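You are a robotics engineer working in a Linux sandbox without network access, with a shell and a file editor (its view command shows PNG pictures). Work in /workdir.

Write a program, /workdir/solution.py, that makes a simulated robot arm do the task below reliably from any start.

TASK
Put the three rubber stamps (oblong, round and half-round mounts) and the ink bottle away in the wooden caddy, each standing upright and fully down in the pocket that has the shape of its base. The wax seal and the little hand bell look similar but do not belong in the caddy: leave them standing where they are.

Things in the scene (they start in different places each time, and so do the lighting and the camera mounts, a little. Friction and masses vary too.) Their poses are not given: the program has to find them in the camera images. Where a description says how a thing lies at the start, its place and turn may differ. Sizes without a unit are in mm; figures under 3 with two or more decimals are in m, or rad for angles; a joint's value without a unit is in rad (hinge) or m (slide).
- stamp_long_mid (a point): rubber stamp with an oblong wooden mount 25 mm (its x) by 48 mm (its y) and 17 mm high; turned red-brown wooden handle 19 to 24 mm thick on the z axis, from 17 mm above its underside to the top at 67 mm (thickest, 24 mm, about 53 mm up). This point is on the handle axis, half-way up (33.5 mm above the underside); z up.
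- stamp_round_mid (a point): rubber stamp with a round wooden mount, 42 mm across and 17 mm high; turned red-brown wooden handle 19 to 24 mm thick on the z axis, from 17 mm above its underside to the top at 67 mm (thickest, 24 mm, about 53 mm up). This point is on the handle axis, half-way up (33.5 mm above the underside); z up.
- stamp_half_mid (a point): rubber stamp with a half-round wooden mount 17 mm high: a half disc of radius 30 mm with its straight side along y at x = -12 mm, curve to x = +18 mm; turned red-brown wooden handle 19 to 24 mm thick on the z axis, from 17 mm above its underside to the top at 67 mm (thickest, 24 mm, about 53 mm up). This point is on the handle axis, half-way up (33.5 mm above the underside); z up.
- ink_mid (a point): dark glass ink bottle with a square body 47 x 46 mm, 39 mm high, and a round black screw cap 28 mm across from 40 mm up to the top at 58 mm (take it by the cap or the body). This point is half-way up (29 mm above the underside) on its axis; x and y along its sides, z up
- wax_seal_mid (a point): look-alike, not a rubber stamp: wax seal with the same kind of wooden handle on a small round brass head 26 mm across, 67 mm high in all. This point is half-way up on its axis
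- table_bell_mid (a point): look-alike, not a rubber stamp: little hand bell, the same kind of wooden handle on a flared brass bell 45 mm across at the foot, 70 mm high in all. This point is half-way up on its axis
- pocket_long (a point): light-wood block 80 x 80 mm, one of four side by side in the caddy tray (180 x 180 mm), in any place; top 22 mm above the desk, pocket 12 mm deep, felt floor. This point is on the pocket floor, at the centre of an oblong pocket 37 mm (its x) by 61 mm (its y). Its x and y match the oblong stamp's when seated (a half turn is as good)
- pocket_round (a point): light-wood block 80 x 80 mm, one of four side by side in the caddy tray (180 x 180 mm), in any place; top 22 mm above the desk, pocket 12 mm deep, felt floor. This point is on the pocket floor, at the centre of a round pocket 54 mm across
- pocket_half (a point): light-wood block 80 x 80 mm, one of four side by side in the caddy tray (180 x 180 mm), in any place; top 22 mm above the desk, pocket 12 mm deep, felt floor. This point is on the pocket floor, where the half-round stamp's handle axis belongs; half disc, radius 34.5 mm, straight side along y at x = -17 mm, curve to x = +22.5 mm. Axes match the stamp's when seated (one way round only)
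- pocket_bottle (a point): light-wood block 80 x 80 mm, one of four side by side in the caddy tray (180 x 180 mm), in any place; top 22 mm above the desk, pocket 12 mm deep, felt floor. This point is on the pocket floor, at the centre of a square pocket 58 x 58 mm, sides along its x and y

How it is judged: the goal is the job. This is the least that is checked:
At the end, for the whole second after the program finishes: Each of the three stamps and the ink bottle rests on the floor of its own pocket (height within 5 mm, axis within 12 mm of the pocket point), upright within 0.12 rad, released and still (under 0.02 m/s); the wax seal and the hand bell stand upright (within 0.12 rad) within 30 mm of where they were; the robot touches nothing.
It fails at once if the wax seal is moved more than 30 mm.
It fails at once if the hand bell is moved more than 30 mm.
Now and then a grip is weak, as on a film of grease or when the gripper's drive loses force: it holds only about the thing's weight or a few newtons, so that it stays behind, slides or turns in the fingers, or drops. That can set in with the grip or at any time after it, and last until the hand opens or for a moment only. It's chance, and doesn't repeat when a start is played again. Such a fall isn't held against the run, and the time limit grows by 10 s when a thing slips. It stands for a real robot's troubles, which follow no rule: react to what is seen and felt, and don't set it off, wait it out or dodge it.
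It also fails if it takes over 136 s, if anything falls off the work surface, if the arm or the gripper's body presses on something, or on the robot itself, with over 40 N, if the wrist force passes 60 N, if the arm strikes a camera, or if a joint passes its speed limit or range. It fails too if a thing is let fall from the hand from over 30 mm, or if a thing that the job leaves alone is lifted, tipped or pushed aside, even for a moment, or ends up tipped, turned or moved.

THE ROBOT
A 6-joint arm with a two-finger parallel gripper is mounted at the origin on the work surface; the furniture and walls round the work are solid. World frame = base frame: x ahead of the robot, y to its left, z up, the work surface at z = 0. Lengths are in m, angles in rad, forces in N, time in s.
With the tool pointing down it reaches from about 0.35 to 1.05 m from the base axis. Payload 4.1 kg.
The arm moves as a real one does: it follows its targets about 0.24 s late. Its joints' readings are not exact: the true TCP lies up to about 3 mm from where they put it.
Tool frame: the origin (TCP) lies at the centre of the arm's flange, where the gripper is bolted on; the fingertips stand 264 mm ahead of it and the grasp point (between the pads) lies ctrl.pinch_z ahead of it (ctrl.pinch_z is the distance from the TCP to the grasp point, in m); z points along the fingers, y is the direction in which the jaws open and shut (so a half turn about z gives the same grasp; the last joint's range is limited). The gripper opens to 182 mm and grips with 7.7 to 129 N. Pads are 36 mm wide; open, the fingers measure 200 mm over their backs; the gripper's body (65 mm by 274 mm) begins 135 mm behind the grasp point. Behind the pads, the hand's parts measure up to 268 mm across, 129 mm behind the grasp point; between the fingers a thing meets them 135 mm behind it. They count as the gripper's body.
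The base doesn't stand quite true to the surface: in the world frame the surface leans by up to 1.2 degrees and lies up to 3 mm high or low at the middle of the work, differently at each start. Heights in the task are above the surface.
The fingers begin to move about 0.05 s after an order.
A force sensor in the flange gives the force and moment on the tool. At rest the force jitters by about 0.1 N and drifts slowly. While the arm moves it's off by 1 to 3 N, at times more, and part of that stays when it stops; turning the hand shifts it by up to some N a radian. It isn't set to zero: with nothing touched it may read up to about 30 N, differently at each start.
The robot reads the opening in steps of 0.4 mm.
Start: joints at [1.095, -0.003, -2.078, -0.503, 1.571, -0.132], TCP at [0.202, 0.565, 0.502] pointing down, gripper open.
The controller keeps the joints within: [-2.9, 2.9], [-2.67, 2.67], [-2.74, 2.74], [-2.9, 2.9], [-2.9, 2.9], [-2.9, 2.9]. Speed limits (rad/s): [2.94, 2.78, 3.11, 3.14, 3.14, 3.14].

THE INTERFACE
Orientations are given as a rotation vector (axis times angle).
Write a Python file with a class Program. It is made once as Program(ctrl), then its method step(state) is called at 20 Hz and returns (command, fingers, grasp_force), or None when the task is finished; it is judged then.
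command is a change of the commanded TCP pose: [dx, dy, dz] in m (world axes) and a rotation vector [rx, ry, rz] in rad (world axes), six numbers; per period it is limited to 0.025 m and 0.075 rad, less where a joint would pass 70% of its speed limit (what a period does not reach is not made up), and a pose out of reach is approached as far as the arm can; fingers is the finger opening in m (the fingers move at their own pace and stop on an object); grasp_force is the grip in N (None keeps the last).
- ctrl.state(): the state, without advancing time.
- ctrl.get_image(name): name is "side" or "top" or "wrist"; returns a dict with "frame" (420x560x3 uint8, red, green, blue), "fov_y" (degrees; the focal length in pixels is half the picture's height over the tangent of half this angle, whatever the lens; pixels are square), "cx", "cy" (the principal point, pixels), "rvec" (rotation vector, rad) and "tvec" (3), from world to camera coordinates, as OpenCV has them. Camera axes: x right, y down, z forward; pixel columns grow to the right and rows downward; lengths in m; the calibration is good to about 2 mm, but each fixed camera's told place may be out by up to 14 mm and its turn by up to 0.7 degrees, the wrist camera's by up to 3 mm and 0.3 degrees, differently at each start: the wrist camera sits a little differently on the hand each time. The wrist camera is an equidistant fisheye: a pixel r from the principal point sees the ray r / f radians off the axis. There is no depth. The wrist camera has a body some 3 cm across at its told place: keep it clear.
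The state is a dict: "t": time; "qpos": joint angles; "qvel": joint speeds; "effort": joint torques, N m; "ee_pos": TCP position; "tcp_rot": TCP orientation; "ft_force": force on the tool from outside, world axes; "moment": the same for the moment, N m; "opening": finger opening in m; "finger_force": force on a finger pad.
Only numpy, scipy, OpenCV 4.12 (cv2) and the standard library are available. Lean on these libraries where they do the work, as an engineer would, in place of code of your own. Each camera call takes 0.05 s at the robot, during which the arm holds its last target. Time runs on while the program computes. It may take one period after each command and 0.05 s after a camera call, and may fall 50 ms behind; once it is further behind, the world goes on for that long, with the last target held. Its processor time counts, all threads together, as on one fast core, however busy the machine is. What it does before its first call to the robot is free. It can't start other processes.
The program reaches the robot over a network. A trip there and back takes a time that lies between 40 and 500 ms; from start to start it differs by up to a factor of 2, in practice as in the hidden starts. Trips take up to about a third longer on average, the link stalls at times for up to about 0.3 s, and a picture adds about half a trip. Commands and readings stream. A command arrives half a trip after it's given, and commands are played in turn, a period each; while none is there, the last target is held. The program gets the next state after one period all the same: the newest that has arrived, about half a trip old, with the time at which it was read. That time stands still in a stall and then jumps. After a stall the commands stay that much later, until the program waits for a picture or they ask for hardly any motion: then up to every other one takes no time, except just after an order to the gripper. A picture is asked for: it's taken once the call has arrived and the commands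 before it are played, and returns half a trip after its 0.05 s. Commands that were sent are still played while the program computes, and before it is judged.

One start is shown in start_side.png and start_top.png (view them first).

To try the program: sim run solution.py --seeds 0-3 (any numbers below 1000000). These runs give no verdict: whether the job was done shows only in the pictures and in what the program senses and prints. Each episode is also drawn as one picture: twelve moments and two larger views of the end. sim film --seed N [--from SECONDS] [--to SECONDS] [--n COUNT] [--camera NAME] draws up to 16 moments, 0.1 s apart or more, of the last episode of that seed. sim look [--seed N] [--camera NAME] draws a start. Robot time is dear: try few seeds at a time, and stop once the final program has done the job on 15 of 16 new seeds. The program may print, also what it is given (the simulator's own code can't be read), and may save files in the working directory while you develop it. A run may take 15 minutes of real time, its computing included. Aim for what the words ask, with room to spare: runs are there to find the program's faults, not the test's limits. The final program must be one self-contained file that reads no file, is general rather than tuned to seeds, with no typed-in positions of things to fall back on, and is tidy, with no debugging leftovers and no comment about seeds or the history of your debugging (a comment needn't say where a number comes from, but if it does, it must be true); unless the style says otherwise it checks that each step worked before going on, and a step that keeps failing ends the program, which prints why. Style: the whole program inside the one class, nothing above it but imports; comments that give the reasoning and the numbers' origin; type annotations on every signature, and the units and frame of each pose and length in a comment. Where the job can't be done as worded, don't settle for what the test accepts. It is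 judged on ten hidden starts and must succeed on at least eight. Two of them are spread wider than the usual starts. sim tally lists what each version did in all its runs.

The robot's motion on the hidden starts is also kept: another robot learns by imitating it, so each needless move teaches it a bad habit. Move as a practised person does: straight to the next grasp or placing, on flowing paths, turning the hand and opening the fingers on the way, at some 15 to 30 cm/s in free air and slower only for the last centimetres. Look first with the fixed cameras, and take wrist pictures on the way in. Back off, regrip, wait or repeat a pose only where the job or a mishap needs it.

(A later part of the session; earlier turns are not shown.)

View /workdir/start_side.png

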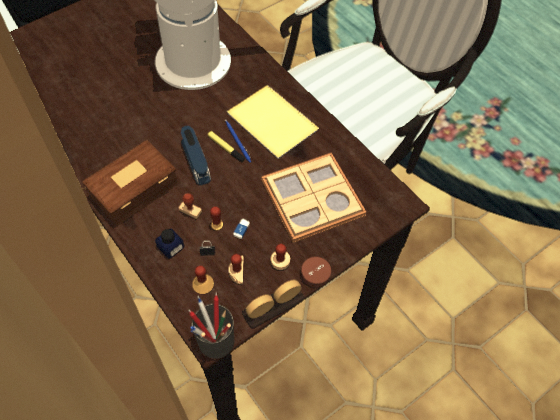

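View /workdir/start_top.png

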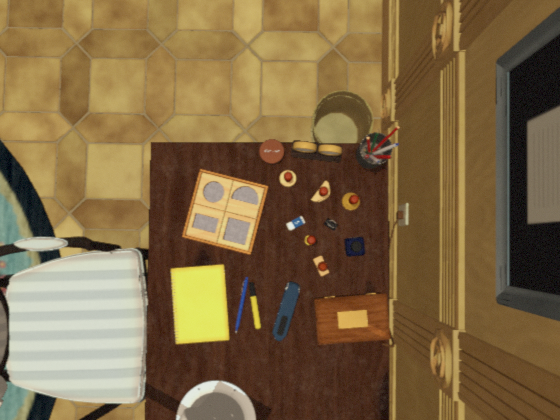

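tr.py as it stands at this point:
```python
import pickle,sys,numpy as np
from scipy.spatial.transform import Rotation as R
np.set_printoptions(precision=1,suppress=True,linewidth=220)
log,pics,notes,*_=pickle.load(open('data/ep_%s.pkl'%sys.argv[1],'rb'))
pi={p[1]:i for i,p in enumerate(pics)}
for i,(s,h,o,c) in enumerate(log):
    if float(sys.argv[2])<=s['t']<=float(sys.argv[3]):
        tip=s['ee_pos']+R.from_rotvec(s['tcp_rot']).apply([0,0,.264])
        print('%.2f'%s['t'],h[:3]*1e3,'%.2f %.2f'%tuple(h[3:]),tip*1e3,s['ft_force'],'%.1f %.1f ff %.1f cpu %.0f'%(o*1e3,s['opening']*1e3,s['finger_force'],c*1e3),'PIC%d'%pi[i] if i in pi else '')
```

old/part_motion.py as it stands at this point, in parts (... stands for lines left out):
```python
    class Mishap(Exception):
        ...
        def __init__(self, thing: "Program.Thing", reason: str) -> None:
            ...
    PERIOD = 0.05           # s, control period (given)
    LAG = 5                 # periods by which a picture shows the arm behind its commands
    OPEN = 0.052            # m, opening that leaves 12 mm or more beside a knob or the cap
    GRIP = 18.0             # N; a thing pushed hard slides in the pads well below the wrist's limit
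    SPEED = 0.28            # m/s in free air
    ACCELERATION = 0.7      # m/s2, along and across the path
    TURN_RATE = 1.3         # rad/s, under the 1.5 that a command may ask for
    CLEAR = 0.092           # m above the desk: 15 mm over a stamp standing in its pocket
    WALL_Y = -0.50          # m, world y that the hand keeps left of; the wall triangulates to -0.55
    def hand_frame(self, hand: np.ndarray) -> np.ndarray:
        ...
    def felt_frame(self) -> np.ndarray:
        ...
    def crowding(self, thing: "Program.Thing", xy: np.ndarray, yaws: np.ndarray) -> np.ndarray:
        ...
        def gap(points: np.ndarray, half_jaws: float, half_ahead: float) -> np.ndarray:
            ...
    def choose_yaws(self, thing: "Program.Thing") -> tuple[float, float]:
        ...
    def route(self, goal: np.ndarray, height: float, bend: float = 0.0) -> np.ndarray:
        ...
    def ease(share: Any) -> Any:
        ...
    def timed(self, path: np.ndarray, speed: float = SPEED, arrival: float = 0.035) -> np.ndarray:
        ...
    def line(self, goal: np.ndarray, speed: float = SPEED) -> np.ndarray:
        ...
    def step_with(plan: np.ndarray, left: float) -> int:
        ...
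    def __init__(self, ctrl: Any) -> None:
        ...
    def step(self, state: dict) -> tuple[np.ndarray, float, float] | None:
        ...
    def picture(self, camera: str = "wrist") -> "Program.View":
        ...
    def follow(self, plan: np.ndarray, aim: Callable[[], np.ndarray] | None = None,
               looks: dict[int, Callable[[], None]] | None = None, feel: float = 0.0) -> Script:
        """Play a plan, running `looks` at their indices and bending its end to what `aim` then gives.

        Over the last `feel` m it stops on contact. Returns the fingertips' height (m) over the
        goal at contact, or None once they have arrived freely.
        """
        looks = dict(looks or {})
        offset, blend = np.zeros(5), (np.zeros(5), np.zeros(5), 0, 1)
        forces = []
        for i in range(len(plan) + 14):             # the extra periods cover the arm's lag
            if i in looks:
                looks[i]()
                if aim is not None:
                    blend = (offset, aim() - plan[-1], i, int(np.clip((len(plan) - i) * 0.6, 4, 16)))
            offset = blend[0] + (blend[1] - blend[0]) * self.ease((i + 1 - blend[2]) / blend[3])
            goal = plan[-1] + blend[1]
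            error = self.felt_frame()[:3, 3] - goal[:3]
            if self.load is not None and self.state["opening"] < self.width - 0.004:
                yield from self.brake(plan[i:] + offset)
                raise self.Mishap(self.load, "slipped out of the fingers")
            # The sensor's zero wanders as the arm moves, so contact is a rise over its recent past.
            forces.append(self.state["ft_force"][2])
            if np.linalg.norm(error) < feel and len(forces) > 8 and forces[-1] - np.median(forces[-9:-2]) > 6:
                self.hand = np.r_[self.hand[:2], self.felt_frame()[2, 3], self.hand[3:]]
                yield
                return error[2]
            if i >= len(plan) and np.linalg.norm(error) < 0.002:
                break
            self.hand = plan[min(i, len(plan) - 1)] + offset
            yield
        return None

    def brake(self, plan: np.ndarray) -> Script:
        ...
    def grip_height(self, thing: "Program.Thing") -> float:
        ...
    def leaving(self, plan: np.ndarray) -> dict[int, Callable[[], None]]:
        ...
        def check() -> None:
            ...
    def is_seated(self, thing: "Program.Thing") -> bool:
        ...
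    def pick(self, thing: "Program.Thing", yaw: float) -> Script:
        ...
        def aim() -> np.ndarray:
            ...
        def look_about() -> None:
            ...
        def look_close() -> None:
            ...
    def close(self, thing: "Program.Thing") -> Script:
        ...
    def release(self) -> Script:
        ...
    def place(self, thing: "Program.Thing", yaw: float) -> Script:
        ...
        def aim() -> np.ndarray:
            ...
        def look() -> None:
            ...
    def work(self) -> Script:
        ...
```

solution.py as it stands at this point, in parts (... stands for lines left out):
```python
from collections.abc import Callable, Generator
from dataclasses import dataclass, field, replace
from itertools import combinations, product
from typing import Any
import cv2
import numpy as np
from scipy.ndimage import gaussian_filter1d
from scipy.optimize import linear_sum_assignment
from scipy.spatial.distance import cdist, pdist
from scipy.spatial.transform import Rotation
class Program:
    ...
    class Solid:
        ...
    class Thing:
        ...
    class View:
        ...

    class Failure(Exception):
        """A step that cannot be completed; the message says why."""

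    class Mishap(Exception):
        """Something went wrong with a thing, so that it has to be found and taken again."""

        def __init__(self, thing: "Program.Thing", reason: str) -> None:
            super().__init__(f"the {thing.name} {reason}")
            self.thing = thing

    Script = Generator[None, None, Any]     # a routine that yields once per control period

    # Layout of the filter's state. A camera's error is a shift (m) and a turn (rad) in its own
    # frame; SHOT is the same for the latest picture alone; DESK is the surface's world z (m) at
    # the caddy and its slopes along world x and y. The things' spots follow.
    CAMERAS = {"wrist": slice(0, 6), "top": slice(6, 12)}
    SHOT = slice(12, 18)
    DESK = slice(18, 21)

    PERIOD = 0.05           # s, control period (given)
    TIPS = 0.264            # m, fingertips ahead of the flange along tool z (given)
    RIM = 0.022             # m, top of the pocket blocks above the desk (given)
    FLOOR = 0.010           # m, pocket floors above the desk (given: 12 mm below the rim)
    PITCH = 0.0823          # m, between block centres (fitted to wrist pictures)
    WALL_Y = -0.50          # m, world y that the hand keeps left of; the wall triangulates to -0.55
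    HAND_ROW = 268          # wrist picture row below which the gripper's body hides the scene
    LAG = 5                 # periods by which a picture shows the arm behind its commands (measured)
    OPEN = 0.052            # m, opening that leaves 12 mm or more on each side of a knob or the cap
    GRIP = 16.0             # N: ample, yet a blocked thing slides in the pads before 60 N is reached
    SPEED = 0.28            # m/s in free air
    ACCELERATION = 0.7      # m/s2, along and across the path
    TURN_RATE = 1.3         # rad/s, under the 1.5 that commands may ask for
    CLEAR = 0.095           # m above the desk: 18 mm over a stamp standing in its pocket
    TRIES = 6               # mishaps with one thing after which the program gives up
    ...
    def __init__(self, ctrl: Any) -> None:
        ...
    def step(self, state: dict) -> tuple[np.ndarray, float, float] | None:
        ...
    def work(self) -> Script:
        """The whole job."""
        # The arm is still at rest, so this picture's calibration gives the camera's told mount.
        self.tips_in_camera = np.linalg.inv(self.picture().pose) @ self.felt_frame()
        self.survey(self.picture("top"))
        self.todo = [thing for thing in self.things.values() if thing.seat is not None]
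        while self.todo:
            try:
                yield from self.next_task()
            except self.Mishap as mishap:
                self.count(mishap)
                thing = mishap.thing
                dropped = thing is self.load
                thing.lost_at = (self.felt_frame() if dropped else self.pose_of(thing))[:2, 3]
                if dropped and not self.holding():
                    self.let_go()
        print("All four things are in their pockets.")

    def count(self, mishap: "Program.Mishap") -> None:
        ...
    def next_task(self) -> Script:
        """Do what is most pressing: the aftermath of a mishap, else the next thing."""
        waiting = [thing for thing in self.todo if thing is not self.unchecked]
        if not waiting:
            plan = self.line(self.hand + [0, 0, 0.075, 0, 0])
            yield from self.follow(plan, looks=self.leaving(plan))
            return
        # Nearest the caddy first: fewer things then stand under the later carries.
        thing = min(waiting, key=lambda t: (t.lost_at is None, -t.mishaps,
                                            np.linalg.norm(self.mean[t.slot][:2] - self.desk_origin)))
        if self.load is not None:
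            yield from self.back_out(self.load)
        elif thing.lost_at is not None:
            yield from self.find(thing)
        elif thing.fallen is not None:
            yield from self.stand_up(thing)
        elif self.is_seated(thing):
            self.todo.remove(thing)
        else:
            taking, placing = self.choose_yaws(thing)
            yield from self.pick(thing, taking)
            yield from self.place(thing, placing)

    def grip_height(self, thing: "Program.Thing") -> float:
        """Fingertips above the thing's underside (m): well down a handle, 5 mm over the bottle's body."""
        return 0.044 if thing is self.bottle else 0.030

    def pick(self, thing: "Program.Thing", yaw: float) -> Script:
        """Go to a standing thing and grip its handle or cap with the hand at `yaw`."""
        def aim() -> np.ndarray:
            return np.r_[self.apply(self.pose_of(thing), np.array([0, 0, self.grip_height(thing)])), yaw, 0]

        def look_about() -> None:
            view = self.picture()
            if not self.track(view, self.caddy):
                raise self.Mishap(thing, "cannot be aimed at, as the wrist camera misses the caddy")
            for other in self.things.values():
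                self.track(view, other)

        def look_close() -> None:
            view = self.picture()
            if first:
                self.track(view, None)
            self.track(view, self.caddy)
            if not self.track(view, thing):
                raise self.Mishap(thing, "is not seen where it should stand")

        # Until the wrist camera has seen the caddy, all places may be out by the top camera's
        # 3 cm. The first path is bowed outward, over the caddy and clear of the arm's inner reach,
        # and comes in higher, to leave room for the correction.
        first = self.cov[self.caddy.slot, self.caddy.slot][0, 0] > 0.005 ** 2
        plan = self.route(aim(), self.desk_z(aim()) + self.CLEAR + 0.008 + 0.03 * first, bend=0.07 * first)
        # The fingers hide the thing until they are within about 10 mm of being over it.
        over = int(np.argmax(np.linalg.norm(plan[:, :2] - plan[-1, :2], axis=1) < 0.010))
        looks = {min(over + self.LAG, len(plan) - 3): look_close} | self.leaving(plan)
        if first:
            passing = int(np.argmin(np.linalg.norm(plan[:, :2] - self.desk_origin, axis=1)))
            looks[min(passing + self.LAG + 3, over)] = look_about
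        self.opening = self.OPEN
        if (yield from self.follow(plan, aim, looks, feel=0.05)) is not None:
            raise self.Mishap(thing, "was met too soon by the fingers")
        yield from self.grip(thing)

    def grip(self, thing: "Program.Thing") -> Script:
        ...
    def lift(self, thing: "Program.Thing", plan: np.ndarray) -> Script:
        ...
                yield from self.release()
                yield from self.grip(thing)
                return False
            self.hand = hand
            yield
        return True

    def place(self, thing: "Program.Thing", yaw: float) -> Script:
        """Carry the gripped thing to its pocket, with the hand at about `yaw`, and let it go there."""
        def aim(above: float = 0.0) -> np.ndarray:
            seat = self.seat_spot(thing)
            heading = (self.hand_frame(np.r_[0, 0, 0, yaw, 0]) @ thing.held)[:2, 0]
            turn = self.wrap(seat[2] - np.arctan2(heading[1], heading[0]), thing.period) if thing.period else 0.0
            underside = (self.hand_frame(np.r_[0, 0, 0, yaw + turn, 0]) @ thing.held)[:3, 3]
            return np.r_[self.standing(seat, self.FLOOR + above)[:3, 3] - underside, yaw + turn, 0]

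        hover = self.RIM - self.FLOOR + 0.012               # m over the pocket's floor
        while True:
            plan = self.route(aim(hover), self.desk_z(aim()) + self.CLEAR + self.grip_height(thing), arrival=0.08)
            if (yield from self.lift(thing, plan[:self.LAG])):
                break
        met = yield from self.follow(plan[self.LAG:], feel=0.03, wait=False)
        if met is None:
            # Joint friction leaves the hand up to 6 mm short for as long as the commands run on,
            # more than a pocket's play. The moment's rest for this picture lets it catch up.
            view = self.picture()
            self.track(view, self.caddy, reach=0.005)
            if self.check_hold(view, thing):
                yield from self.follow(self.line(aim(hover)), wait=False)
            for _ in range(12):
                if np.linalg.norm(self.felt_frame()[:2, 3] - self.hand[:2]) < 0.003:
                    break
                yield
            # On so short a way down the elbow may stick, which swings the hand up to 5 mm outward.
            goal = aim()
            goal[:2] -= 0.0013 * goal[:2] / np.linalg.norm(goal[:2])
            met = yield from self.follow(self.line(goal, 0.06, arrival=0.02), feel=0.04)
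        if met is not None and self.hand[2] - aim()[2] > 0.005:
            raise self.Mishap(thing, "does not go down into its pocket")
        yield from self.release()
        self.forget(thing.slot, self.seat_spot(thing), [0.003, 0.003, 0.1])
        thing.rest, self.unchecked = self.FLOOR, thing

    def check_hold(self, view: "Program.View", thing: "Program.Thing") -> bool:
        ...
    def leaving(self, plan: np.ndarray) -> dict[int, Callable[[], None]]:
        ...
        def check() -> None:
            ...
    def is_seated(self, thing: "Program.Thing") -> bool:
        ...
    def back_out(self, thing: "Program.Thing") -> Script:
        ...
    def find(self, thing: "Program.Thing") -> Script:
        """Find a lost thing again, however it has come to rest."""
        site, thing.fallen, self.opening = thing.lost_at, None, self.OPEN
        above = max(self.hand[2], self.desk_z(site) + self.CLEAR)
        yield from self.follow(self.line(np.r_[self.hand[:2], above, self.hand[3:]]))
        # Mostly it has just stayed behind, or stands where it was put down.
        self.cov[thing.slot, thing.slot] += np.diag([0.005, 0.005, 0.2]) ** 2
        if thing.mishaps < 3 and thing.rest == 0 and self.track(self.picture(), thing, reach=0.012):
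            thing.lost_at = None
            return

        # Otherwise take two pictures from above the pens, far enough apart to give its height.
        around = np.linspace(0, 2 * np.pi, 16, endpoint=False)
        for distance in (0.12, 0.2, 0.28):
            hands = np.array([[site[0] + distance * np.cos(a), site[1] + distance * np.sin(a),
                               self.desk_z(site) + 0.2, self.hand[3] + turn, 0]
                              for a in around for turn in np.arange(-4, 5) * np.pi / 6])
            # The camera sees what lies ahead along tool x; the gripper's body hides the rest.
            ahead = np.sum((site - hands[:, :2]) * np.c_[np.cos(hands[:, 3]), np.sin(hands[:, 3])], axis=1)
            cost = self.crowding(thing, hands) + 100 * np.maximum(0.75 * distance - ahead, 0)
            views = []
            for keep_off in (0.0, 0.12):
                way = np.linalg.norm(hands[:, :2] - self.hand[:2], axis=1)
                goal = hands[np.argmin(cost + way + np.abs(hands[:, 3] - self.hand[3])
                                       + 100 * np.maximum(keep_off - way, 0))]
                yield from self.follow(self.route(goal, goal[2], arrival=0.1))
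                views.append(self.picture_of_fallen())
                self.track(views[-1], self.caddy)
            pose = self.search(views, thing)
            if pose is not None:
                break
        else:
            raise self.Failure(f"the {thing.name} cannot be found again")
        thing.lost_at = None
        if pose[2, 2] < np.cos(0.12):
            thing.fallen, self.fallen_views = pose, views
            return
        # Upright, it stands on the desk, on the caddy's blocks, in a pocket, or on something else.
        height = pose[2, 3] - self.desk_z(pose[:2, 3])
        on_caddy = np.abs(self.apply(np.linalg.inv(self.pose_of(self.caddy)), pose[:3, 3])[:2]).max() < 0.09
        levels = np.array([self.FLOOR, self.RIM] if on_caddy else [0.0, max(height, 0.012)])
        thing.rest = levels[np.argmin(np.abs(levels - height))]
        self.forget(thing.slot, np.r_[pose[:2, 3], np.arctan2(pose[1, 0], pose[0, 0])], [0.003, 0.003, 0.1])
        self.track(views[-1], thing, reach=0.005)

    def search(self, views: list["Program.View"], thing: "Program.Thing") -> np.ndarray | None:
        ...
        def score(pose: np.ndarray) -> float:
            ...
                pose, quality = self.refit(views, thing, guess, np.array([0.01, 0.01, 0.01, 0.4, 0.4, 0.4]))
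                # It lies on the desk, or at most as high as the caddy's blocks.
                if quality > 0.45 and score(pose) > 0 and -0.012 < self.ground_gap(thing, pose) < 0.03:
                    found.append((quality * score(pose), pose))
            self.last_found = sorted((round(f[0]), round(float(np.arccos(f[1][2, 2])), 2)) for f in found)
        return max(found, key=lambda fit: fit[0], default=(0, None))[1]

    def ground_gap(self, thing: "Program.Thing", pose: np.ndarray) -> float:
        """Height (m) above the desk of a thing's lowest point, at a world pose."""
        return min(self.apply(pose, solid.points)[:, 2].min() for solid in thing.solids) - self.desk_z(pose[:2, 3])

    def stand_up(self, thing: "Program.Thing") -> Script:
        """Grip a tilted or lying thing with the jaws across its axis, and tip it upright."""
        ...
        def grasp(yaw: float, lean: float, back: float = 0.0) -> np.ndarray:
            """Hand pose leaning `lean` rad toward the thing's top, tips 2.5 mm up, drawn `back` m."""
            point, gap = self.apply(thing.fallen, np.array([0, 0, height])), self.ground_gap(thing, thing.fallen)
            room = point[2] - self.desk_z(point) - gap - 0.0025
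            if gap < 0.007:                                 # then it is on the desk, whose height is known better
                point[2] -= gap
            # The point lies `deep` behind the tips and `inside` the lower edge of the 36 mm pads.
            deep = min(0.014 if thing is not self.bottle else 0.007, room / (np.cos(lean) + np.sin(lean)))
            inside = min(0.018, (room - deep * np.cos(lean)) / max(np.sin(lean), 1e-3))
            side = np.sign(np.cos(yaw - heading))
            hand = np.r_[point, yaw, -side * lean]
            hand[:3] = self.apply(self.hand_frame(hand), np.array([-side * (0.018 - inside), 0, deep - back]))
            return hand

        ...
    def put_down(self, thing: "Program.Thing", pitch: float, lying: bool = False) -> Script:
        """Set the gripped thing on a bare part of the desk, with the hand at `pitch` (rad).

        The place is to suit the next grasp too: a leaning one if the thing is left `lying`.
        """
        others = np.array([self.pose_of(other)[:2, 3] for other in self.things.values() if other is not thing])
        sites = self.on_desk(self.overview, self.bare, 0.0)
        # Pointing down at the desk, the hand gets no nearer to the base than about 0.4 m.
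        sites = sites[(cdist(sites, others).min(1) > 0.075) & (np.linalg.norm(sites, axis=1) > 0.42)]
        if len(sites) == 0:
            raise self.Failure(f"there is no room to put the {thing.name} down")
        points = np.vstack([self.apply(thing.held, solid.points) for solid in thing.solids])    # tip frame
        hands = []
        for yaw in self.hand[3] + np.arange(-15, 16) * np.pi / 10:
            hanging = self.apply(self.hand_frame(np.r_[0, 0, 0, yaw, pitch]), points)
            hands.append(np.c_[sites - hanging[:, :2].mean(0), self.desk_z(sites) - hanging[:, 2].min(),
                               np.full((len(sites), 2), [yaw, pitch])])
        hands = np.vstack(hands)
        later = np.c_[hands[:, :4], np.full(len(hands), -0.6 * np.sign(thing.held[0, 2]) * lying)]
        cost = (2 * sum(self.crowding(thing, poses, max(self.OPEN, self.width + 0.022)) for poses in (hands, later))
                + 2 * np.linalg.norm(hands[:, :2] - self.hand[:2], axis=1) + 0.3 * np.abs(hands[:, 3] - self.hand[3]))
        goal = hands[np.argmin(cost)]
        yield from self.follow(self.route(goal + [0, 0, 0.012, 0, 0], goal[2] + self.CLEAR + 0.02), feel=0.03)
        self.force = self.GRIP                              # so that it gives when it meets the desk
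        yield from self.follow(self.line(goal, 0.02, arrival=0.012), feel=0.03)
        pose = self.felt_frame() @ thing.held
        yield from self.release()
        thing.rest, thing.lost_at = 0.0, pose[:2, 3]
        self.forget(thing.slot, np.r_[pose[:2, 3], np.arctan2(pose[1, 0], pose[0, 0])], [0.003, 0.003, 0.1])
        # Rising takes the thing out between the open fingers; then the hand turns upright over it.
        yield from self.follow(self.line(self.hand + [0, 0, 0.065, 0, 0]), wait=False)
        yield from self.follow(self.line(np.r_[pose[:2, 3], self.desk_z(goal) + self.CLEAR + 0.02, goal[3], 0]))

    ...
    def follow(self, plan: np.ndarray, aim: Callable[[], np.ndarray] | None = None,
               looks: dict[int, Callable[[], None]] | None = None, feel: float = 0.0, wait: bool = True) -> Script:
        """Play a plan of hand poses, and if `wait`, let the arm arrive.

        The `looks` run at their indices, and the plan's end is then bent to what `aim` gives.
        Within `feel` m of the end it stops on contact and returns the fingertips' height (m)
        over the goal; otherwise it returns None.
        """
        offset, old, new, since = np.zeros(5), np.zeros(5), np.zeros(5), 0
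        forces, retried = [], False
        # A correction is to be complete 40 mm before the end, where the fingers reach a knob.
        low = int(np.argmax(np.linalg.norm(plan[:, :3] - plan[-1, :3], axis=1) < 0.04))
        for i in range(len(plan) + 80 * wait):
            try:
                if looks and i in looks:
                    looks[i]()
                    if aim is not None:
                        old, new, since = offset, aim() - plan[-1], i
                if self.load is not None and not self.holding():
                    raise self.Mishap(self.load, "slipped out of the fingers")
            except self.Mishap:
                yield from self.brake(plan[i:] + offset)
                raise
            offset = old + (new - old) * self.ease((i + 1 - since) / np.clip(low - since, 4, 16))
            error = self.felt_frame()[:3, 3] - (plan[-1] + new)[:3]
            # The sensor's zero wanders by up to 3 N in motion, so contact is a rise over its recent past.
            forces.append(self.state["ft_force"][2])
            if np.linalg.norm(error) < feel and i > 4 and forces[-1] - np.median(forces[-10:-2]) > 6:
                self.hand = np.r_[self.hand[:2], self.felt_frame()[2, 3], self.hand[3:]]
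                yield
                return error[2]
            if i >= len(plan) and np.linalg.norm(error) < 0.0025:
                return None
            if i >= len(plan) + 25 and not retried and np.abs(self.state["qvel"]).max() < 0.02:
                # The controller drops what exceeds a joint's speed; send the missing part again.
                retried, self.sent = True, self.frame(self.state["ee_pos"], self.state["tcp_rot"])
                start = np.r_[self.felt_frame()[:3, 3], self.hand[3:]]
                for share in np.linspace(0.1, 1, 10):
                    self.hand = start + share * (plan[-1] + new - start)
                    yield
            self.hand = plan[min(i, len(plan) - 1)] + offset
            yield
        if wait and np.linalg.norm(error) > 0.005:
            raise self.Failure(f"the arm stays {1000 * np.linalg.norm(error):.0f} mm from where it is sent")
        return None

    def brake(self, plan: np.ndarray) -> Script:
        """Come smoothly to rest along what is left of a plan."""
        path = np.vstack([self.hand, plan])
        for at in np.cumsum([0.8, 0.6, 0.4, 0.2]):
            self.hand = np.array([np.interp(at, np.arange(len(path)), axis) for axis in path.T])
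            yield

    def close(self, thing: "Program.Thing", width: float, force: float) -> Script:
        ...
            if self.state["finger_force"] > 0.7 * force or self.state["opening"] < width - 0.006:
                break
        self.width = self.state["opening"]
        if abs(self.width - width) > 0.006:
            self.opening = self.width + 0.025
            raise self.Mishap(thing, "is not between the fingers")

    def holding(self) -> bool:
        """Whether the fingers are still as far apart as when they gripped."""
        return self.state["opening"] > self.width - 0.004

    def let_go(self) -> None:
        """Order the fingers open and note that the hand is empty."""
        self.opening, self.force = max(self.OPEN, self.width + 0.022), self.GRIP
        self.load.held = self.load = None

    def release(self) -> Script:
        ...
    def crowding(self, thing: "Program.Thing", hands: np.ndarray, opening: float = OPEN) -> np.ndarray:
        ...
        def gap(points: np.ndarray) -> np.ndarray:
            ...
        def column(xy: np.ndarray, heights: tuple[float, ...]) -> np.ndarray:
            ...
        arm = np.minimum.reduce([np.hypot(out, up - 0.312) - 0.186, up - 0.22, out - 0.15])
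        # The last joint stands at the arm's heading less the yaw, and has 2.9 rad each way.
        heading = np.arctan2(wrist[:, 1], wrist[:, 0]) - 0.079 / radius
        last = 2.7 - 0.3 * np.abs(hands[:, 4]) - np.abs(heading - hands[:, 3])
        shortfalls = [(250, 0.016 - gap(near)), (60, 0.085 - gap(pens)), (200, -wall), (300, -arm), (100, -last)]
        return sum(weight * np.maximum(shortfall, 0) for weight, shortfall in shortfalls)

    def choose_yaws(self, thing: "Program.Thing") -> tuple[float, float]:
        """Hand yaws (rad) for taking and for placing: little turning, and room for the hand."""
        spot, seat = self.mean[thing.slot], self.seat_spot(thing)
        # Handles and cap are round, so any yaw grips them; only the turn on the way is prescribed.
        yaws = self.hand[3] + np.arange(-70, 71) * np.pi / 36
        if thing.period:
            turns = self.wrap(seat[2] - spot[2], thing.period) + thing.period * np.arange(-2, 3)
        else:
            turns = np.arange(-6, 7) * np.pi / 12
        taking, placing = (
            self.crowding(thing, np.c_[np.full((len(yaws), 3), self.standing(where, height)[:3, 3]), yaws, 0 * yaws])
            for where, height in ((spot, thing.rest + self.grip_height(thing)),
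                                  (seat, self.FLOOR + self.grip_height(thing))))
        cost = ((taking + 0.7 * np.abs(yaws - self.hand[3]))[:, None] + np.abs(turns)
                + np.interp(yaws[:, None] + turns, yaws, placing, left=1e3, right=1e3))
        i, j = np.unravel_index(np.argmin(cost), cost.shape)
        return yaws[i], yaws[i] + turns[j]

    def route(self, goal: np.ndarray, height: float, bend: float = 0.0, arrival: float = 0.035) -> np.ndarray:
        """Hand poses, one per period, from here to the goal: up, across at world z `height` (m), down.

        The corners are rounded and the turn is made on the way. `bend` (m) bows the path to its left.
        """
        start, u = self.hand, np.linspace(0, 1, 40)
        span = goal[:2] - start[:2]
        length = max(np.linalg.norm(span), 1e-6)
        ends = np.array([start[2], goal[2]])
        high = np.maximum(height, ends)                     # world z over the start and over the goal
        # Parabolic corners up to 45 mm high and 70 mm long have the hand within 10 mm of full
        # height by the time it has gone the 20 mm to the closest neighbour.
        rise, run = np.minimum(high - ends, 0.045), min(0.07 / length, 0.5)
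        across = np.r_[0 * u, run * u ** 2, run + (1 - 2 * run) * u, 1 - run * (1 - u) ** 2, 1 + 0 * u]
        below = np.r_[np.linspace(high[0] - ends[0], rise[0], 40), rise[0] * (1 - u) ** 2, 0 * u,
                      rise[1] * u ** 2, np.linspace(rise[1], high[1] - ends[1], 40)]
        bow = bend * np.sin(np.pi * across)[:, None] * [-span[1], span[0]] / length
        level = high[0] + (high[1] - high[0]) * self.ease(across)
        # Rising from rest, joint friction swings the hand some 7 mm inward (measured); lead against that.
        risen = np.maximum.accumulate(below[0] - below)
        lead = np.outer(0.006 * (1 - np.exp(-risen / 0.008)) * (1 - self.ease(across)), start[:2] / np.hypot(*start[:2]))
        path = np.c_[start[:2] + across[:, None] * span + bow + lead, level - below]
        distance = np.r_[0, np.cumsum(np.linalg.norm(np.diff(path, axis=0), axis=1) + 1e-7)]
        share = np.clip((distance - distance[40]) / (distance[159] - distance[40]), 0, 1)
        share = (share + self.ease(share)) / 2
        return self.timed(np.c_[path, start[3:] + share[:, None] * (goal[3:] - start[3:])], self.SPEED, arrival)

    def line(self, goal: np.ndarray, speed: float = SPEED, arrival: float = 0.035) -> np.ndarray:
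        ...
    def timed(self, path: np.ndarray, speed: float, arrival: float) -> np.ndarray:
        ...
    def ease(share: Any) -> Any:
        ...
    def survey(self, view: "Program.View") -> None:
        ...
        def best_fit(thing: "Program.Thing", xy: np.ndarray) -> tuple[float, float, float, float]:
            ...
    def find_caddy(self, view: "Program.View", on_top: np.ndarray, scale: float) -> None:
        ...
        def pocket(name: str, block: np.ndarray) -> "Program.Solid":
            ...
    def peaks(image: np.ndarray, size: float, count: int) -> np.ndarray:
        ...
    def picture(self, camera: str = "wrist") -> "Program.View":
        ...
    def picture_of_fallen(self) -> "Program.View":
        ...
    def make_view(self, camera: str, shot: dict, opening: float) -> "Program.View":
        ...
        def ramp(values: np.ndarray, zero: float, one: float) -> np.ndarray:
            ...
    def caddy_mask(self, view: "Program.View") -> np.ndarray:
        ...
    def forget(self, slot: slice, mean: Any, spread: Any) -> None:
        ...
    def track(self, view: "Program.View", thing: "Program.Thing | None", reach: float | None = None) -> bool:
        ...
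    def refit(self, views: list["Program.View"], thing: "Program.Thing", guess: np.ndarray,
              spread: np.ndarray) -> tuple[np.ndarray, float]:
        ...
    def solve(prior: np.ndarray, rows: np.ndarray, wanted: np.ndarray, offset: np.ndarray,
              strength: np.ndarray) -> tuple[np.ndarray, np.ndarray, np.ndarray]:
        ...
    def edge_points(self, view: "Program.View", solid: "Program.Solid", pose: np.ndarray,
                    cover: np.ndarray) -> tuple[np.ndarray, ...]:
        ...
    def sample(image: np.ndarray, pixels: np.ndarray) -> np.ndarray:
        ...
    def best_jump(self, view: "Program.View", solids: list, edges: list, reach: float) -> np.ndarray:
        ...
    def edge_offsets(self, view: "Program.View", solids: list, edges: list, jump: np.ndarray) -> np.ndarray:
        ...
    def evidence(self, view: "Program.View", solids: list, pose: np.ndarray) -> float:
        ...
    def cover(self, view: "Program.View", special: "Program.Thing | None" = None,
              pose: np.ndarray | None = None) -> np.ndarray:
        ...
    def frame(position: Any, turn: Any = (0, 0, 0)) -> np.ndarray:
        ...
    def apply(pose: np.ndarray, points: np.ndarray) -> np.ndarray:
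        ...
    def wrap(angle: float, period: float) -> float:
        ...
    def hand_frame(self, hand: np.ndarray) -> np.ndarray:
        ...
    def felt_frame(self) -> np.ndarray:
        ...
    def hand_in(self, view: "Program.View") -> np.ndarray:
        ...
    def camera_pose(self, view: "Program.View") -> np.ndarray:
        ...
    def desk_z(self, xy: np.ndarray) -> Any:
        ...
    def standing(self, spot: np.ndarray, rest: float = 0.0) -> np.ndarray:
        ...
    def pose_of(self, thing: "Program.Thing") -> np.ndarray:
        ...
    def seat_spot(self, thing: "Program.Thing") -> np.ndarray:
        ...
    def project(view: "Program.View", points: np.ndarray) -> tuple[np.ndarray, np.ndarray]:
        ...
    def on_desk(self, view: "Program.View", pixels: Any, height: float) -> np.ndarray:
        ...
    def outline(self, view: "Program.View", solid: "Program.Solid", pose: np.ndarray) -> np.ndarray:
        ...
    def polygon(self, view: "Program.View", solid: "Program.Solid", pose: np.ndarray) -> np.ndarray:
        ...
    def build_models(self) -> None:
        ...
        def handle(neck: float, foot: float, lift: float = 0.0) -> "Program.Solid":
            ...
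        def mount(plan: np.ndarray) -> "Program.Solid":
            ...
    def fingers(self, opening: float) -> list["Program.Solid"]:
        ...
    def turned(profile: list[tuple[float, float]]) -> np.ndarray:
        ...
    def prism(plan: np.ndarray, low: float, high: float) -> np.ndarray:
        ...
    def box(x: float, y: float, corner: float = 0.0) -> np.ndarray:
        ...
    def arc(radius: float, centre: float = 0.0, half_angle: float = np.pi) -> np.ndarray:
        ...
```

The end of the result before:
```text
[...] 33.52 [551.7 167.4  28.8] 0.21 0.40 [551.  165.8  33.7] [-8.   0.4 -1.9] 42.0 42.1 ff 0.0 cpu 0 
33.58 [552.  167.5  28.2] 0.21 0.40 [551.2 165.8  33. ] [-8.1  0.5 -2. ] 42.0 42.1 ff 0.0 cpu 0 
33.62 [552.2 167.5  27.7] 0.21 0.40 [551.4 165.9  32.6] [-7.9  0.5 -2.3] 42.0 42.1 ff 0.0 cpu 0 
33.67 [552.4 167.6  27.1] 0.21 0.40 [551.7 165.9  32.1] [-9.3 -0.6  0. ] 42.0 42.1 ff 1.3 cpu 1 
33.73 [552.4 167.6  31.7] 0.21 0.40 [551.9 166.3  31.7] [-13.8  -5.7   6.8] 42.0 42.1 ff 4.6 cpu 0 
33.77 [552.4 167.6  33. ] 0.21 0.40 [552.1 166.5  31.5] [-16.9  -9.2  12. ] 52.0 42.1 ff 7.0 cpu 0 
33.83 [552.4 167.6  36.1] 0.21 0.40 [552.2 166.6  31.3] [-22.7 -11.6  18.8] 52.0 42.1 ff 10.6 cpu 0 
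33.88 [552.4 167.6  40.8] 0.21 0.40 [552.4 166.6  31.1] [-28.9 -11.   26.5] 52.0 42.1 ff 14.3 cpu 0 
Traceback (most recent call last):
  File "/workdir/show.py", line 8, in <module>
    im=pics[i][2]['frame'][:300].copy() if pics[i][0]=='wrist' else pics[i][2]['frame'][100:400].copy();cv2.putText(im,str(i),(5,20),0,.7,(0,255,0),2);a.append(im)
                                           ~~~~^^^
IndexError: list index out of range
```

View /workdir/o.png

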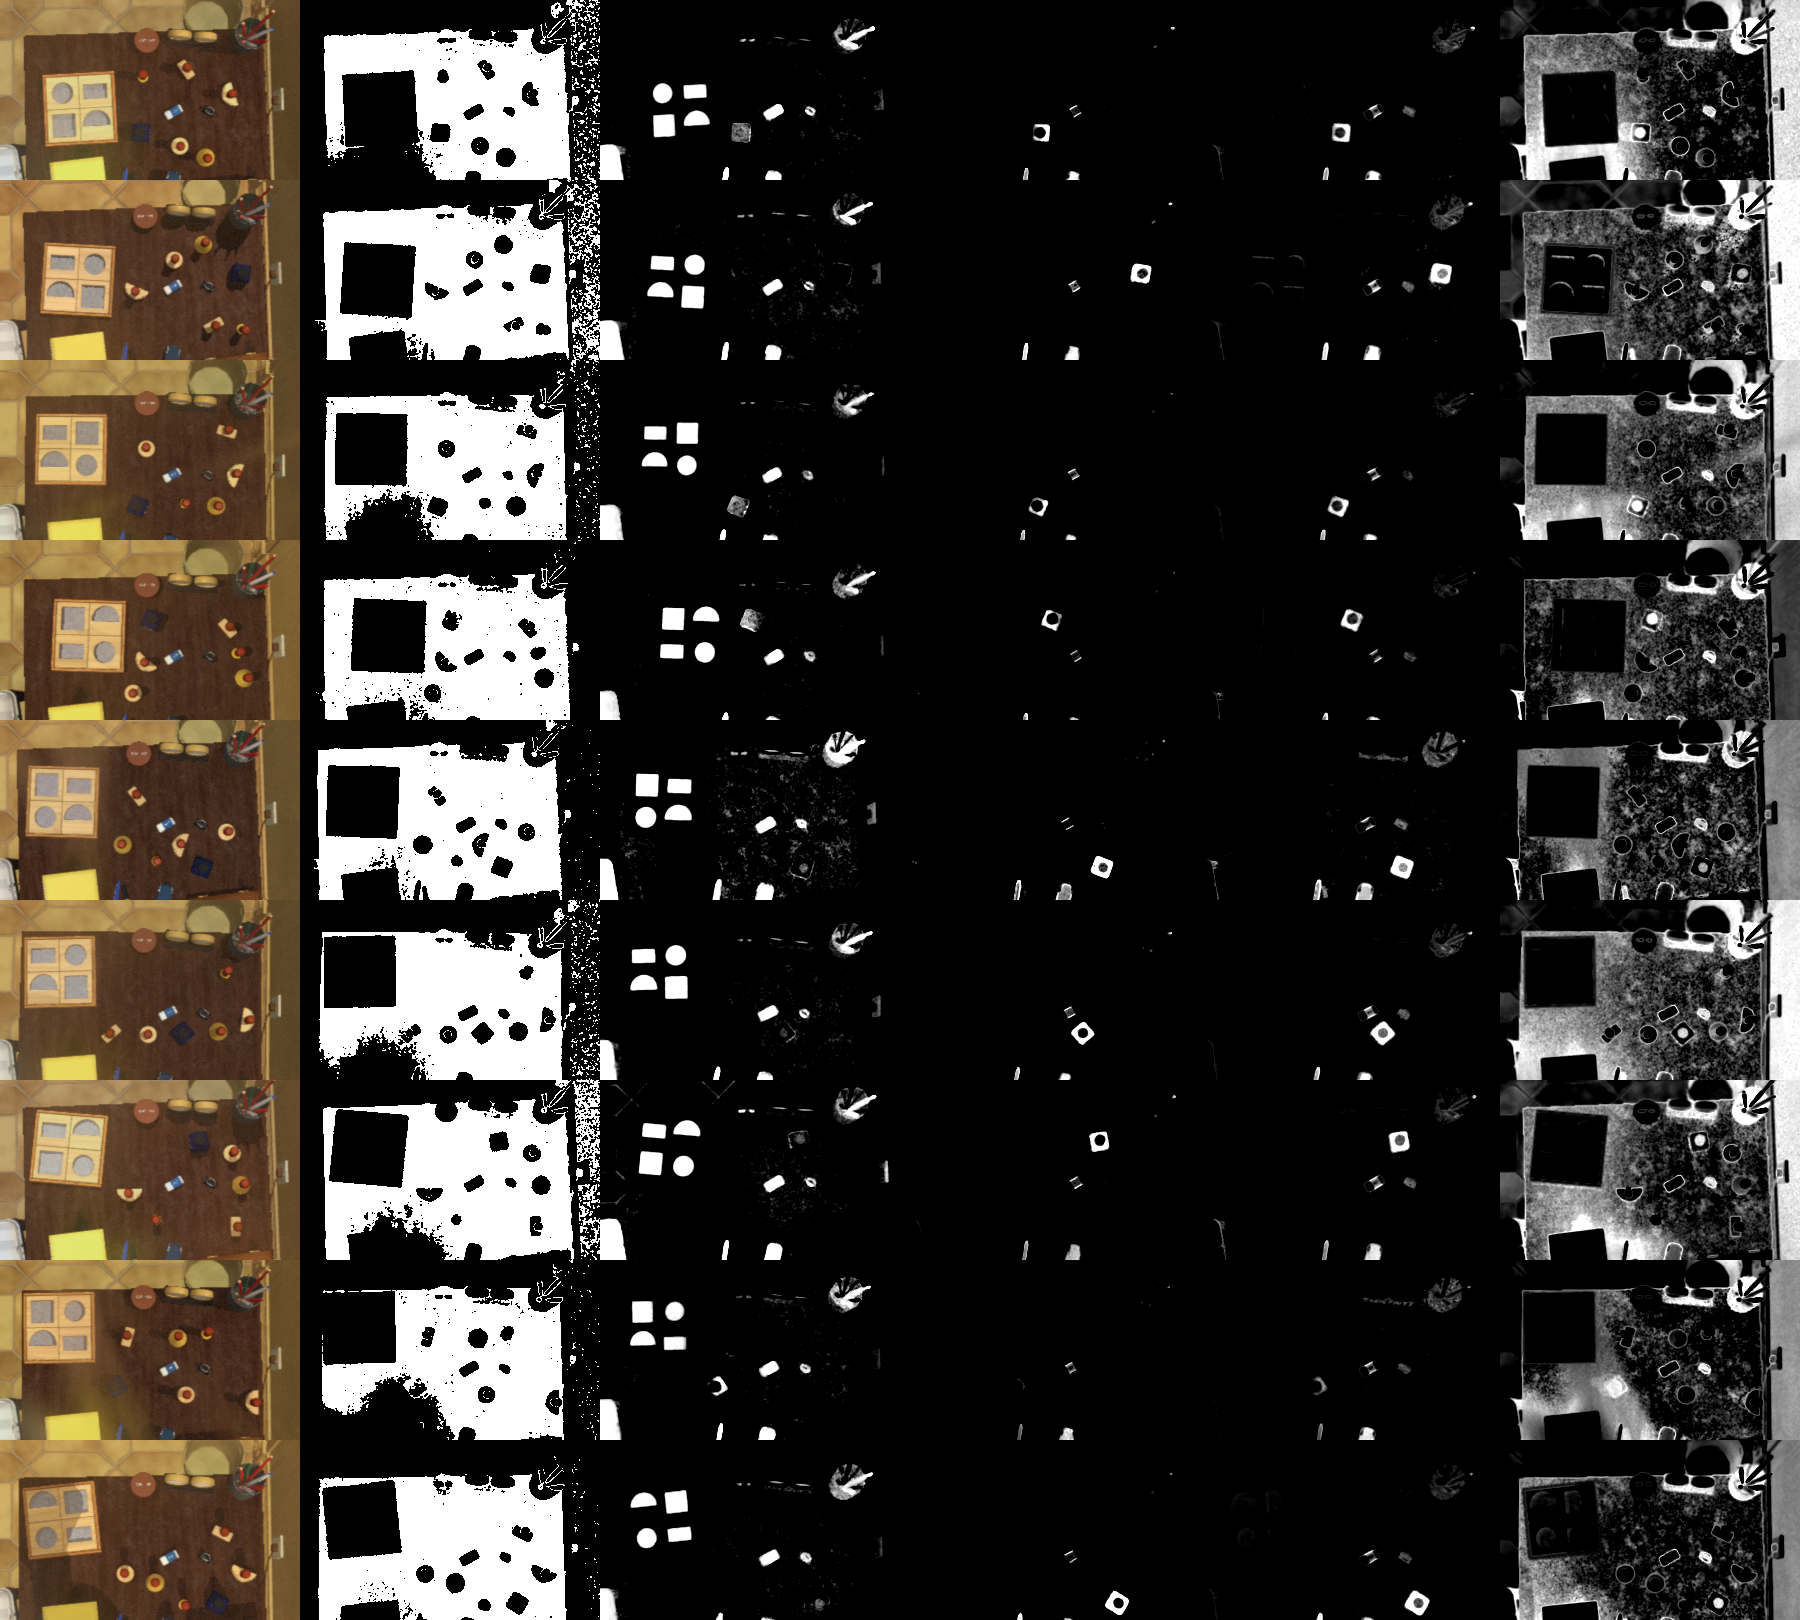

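```bash
cd /workdir && export OMP_NUM_THREADS=1 OPENBLAS_NUM_THREADS=1; python3 tr.py 36 12.3 15 | cut -c1-120; python3 - <<'E'
s=open('solution.py').read()
def rep(a,b):
    global s
    assert s.count(a)==1,(s.count(a),a)
    s=s.replace(a,b)
rep('''        def __init__(self, thing: "Program.Thing", reason: str) -> None:
            super().__init__(f"the {thing.name} {reason}")
            self.thing = thing
''','''        def __init__(self, thing: "Program.Thing", reason: str, site: np.ndarray | None = None) -> None:
            super().__init__(f"the {thing.name} {reason}")
            self.thing = thing
            self.site = site                # world x, y (m) at which it left the hand, if it did
''')
rep('''                thing = mishap.thing
                dropped = thing is self.load
                thing.lost_at = (self.felt_frame() if dropped else self.pose_of(thing))[:2, 3]
                if dropped and not self.holding():
                    self.let_go()
''','''                mishap.thing.lost_at = self.pose_of(mishap.thing)[:2, 3] if mishap.site is None else mishap.site
''')
rep('''                if self.load is not None and not self.holding():
                    raise self.Mishap(self.load, "slipped out of the fingers")
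''','''                if self.load is not None and self.state["opening"] < self.width - 0.004:
                    mishap = self.Mishap(self.load, "slipped out of the fingers", self.felt_frame()[:2, 3])
                    self.let_go()                           # shut fingers might come down on top of it
                    raise mishap
''')
rep('''    def holding(self) -> bool:
        """Whether the fingers are still as far apart as when they gripped."""
        return self.state["opening"] > self.width - 0.004

''','')
rep('''        """Come smoothly to rest along what is left of a plan."""
        path = np.vstack([self.hand, plan])
''','''        """Come smoothly to rest along what is left of a plan, without going any lower."""
        path = np.vstack([self.hand, plan])
        path[:, 2] = np.maximum(path[:, 2], self.hand[2])
''')
rep('''        on_caddy = np.abs(self.apply(np.linalg.inv(self.pose_of(self.caddy)), pose[:3, 3])[:2]).max() < 0.09
        levels = np.array([self.FLOOR, self.RIM] if on_caddy else [0.0, max(height, 0.012)])
''','''        levels = np.array([self.FLOOR, self.RIM] if self.off_caddy(pose[:3, 3]) < 0 else [0.0, max(height, 0.012)])
''')
rep('''    def ground_gap(self''','''    def off_caddy(self, point: np.ndarray) -> float:
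        """How far (m) a world point lies outside the caddy's 180 mm square; negative over it."""
        return np.abs(self.apply(np.linalg.inv(self.pose_of(self.caddy)), point)[:2]).max() - 0.09

    def ground_gap(self''')
rep('''            room = point[2] - self.desk_z(point) - gap - 0.0025
            if gap < 0.007:                                 # then it is on the desk, whose height is known better
                point[2] -= gap
''','''            if gap < 0.007:                                 # it is on the desk, whose height is known better
                point[2], gap = point[2] - gap, 0.0
            room = point[2] - self.desk_z(point) - (self.RIM if self.off_caddy(point) < 0.02 else gap) - 0.0025
''')
# lean for things near the base
rep('''            taking, placing = self.choose_yaws(thing)
            yield from self.pick(thing, taking)
            yield from self.place(thing, placing)
''','''            taking, placing, pitch = self.choose_turns(thing)
            yield from self.pick(thing, taking, pitch)
            yield from self.place(thing, placing, pitch)
''')
rep('''    def pick(self, thing: "Program.Thing", yaw: float) -> Script:
        """Go to a standing thing and grip its handle or cap with the hand at `yaw`."""''','''    def pick(self, thing: "Program.Thing", yaw: float, pitch: float) -> Script:
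        """Go to a standing thing and grip its handle or cap, with the hand at `yaw` and `pitch` (rad)."""''')
rep("self.grip_height(thing)])), yaw, 0]","self.grip_height(thing)])), yaw, pitch]")
rep('''    def place(self, thing: "Program.Thing", yaw: float) -> Script:
        """Carry the gripped thing to its pocket, with the hand at about `yaw`, and let it go there."""''','''    def place(self, thing: "Program.Thing", yaw: float, pitch: float) -> Script:
        """Carry the gripped thing into its pocket, with the hand at about `yaw` and at `pitch` (rad)."""''')
rep("np.r_[0, 0, 0, yaw, 0]) @ thing.held","np.r_[0, 0, 0, yaw, pitch]) @ thing.held")
rep("np.r_[0, 0, 0, yaw + turn, 0])","np.r_[0, 0, 0, yaw + turn, pitch])")
rep("- underside, yaw + turn, 0]","- underside, yaw + turn, pitch]")
a=s.index('    def choose_yaws');b=s.index('    def route(')
s=s[:a]+'''    def choose_turns(self, thing: "Program.Thing") -> tuple[float, float, float]:
        """The hand's yaw for taking, its yaw for placing, and its pitch (rad): little turning, and room."""
        spot, seat = self.mean[thing.slot], self.seat_spot(thing)
        # Handles and cap are round, so any yaw grips them; only the turn on the way is prescribed.
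        yaws = self.hand[3] + np.arange(-70, 71) * np.pi / 36
        if thing.period:
            turns = self.wrap(seat[2] - spot[2], thing.period) + thing.period * np.arange(-2, 3)
        else:
            turns = np.arange(-6, 7) * np.pi / 12
        options = []
        # Nearer the base than the upright hand can get, a slight lean keeps the wrist further out.
        for pitch in (0.0,) if np.hypot(*spot[:2]) > self.INNER else (-0.15, 0.0, 0.15):
            taking, placing = (
                self.crowding(thing, np.array([[*self.standing(where, rest + self.grip_height(thing))[:3, 3], yaw, pitch]
                                               for yaw in yaws]))
                for where, rest in ((spot, thing.rest), (seat, self.FLOOR)))
            cost = ((taking + 0.7 * np.abs(yaws - self.hand[3]))[:, None] + np.abs(turns) + abs(pitch)
                    + np.interp(yaws[:, None] + turns, yaws, placing, left=1e3, right=1e3))
            i, j = np.unravel_index(np.argmin(cost), cost.shape)
            options.append((cost[i, j], yaws[i], yaws[i] + turns[j], pitch))
        return min(options)[1:]

'''+s[b:]
rep('''                self.crowding(thing, np.array([[*self.standing(where, rest + self.grip_height(thing))[:3, 3], yaw, pitch]
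                                               for yaw in yaws]))
                for where, rest in ((spot, thing.rest), (seat, self.FLOOR)))
''','''                self.crowding(thing, np.c_[np.tile(tips, (len(yaws), 1)), yaws, np.full(len(yaws), pitch)])
                for tips in places)
''')
rep('''        options = []
''','''        places = [self.standing(where, rest + self.grip_height(thing))[:3, 3]       # of the fingertips
                  for where, rest in ((spot, thing.rest), (seat, self.FLOOR))]
        options = []
''')
rep('''    HAND_ROW =''','''    INNER = 0.415           # m from the base axis; at the desk the upright hand gets in to 0.405
    HAND_ROW =''')
rep('''        # Pointing down at the desk, the hand gets no nearer to the base than about 0.4 m.
''','')
rep("(np.linalg.norm(sites, axis=1) > 0.42)","(np.linalg.norm(sites, axis=1) > self.INNER)")
open('solution.py','w').write(s)
t=open('tail_dev.py').read().replace("> 35\n","> 52\n");open('tail_dev.py','w').write(t)
E
grep -n "holding" solution.py
```

```text
12.32 [ 533.1 -106.5   29. ] 1.14 0.00 [ 533.2 -106.2   35. ] [-4.4 -0.3 -1.8] 0.0 22.2 ff 16.2 cpu 0 
12.37 [ 533.1 -106.5   29. ] 1.14 0.00 [ 533.3 -106.2   34.6] [-4.3 -0.6 -1.3] 0.0 22.2 ff 16.2 cpu 0 
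12.42 [ 533.1 -106.5   29. ] 1.14 0.00 [ 533.5 -106.3   34. ] [-4.2 -0.3 -1.2] 0.0 22.2 ff 16.2 cpu 0 
12.47 [ 533.1 -106.5   29. ] 1.14 0.00 [ 533.5 -106.3   33.3] [-3.5 -0.3 -1.8] 0.0 22.2 ff 16.2 cpu 0 
12.52 [ 533.1 -106.5   29. ] 1.14 0.00 [ 533.4 -106.3   32.4] [-3.6  0.7 -1.8] 0.0 22.2 ff 16.2 cpu 1 
12.57 [ 533.1 -106.5   31.8] 1.14 0.00 [ 533.7 -106.4   31.8] [-11.7   1.1  16.5] 0.0 22.2 ff 16.3 cpu 0 
12.62 [ 533.1 -106.5   31.8] 1.14 0.00 [ 534.1 -106.5   31.6] [-19.1   2.6  28.9] 52.0 22.2 ff 16.7 cpu 0 
12.67 [ 533.1 -106.5   31.8] 1.14 0.00 [ 534.3 -106.6   31.5] [-23.    3.8  34. ] 52.0 22.2 ff 17.0 cpu 0
```

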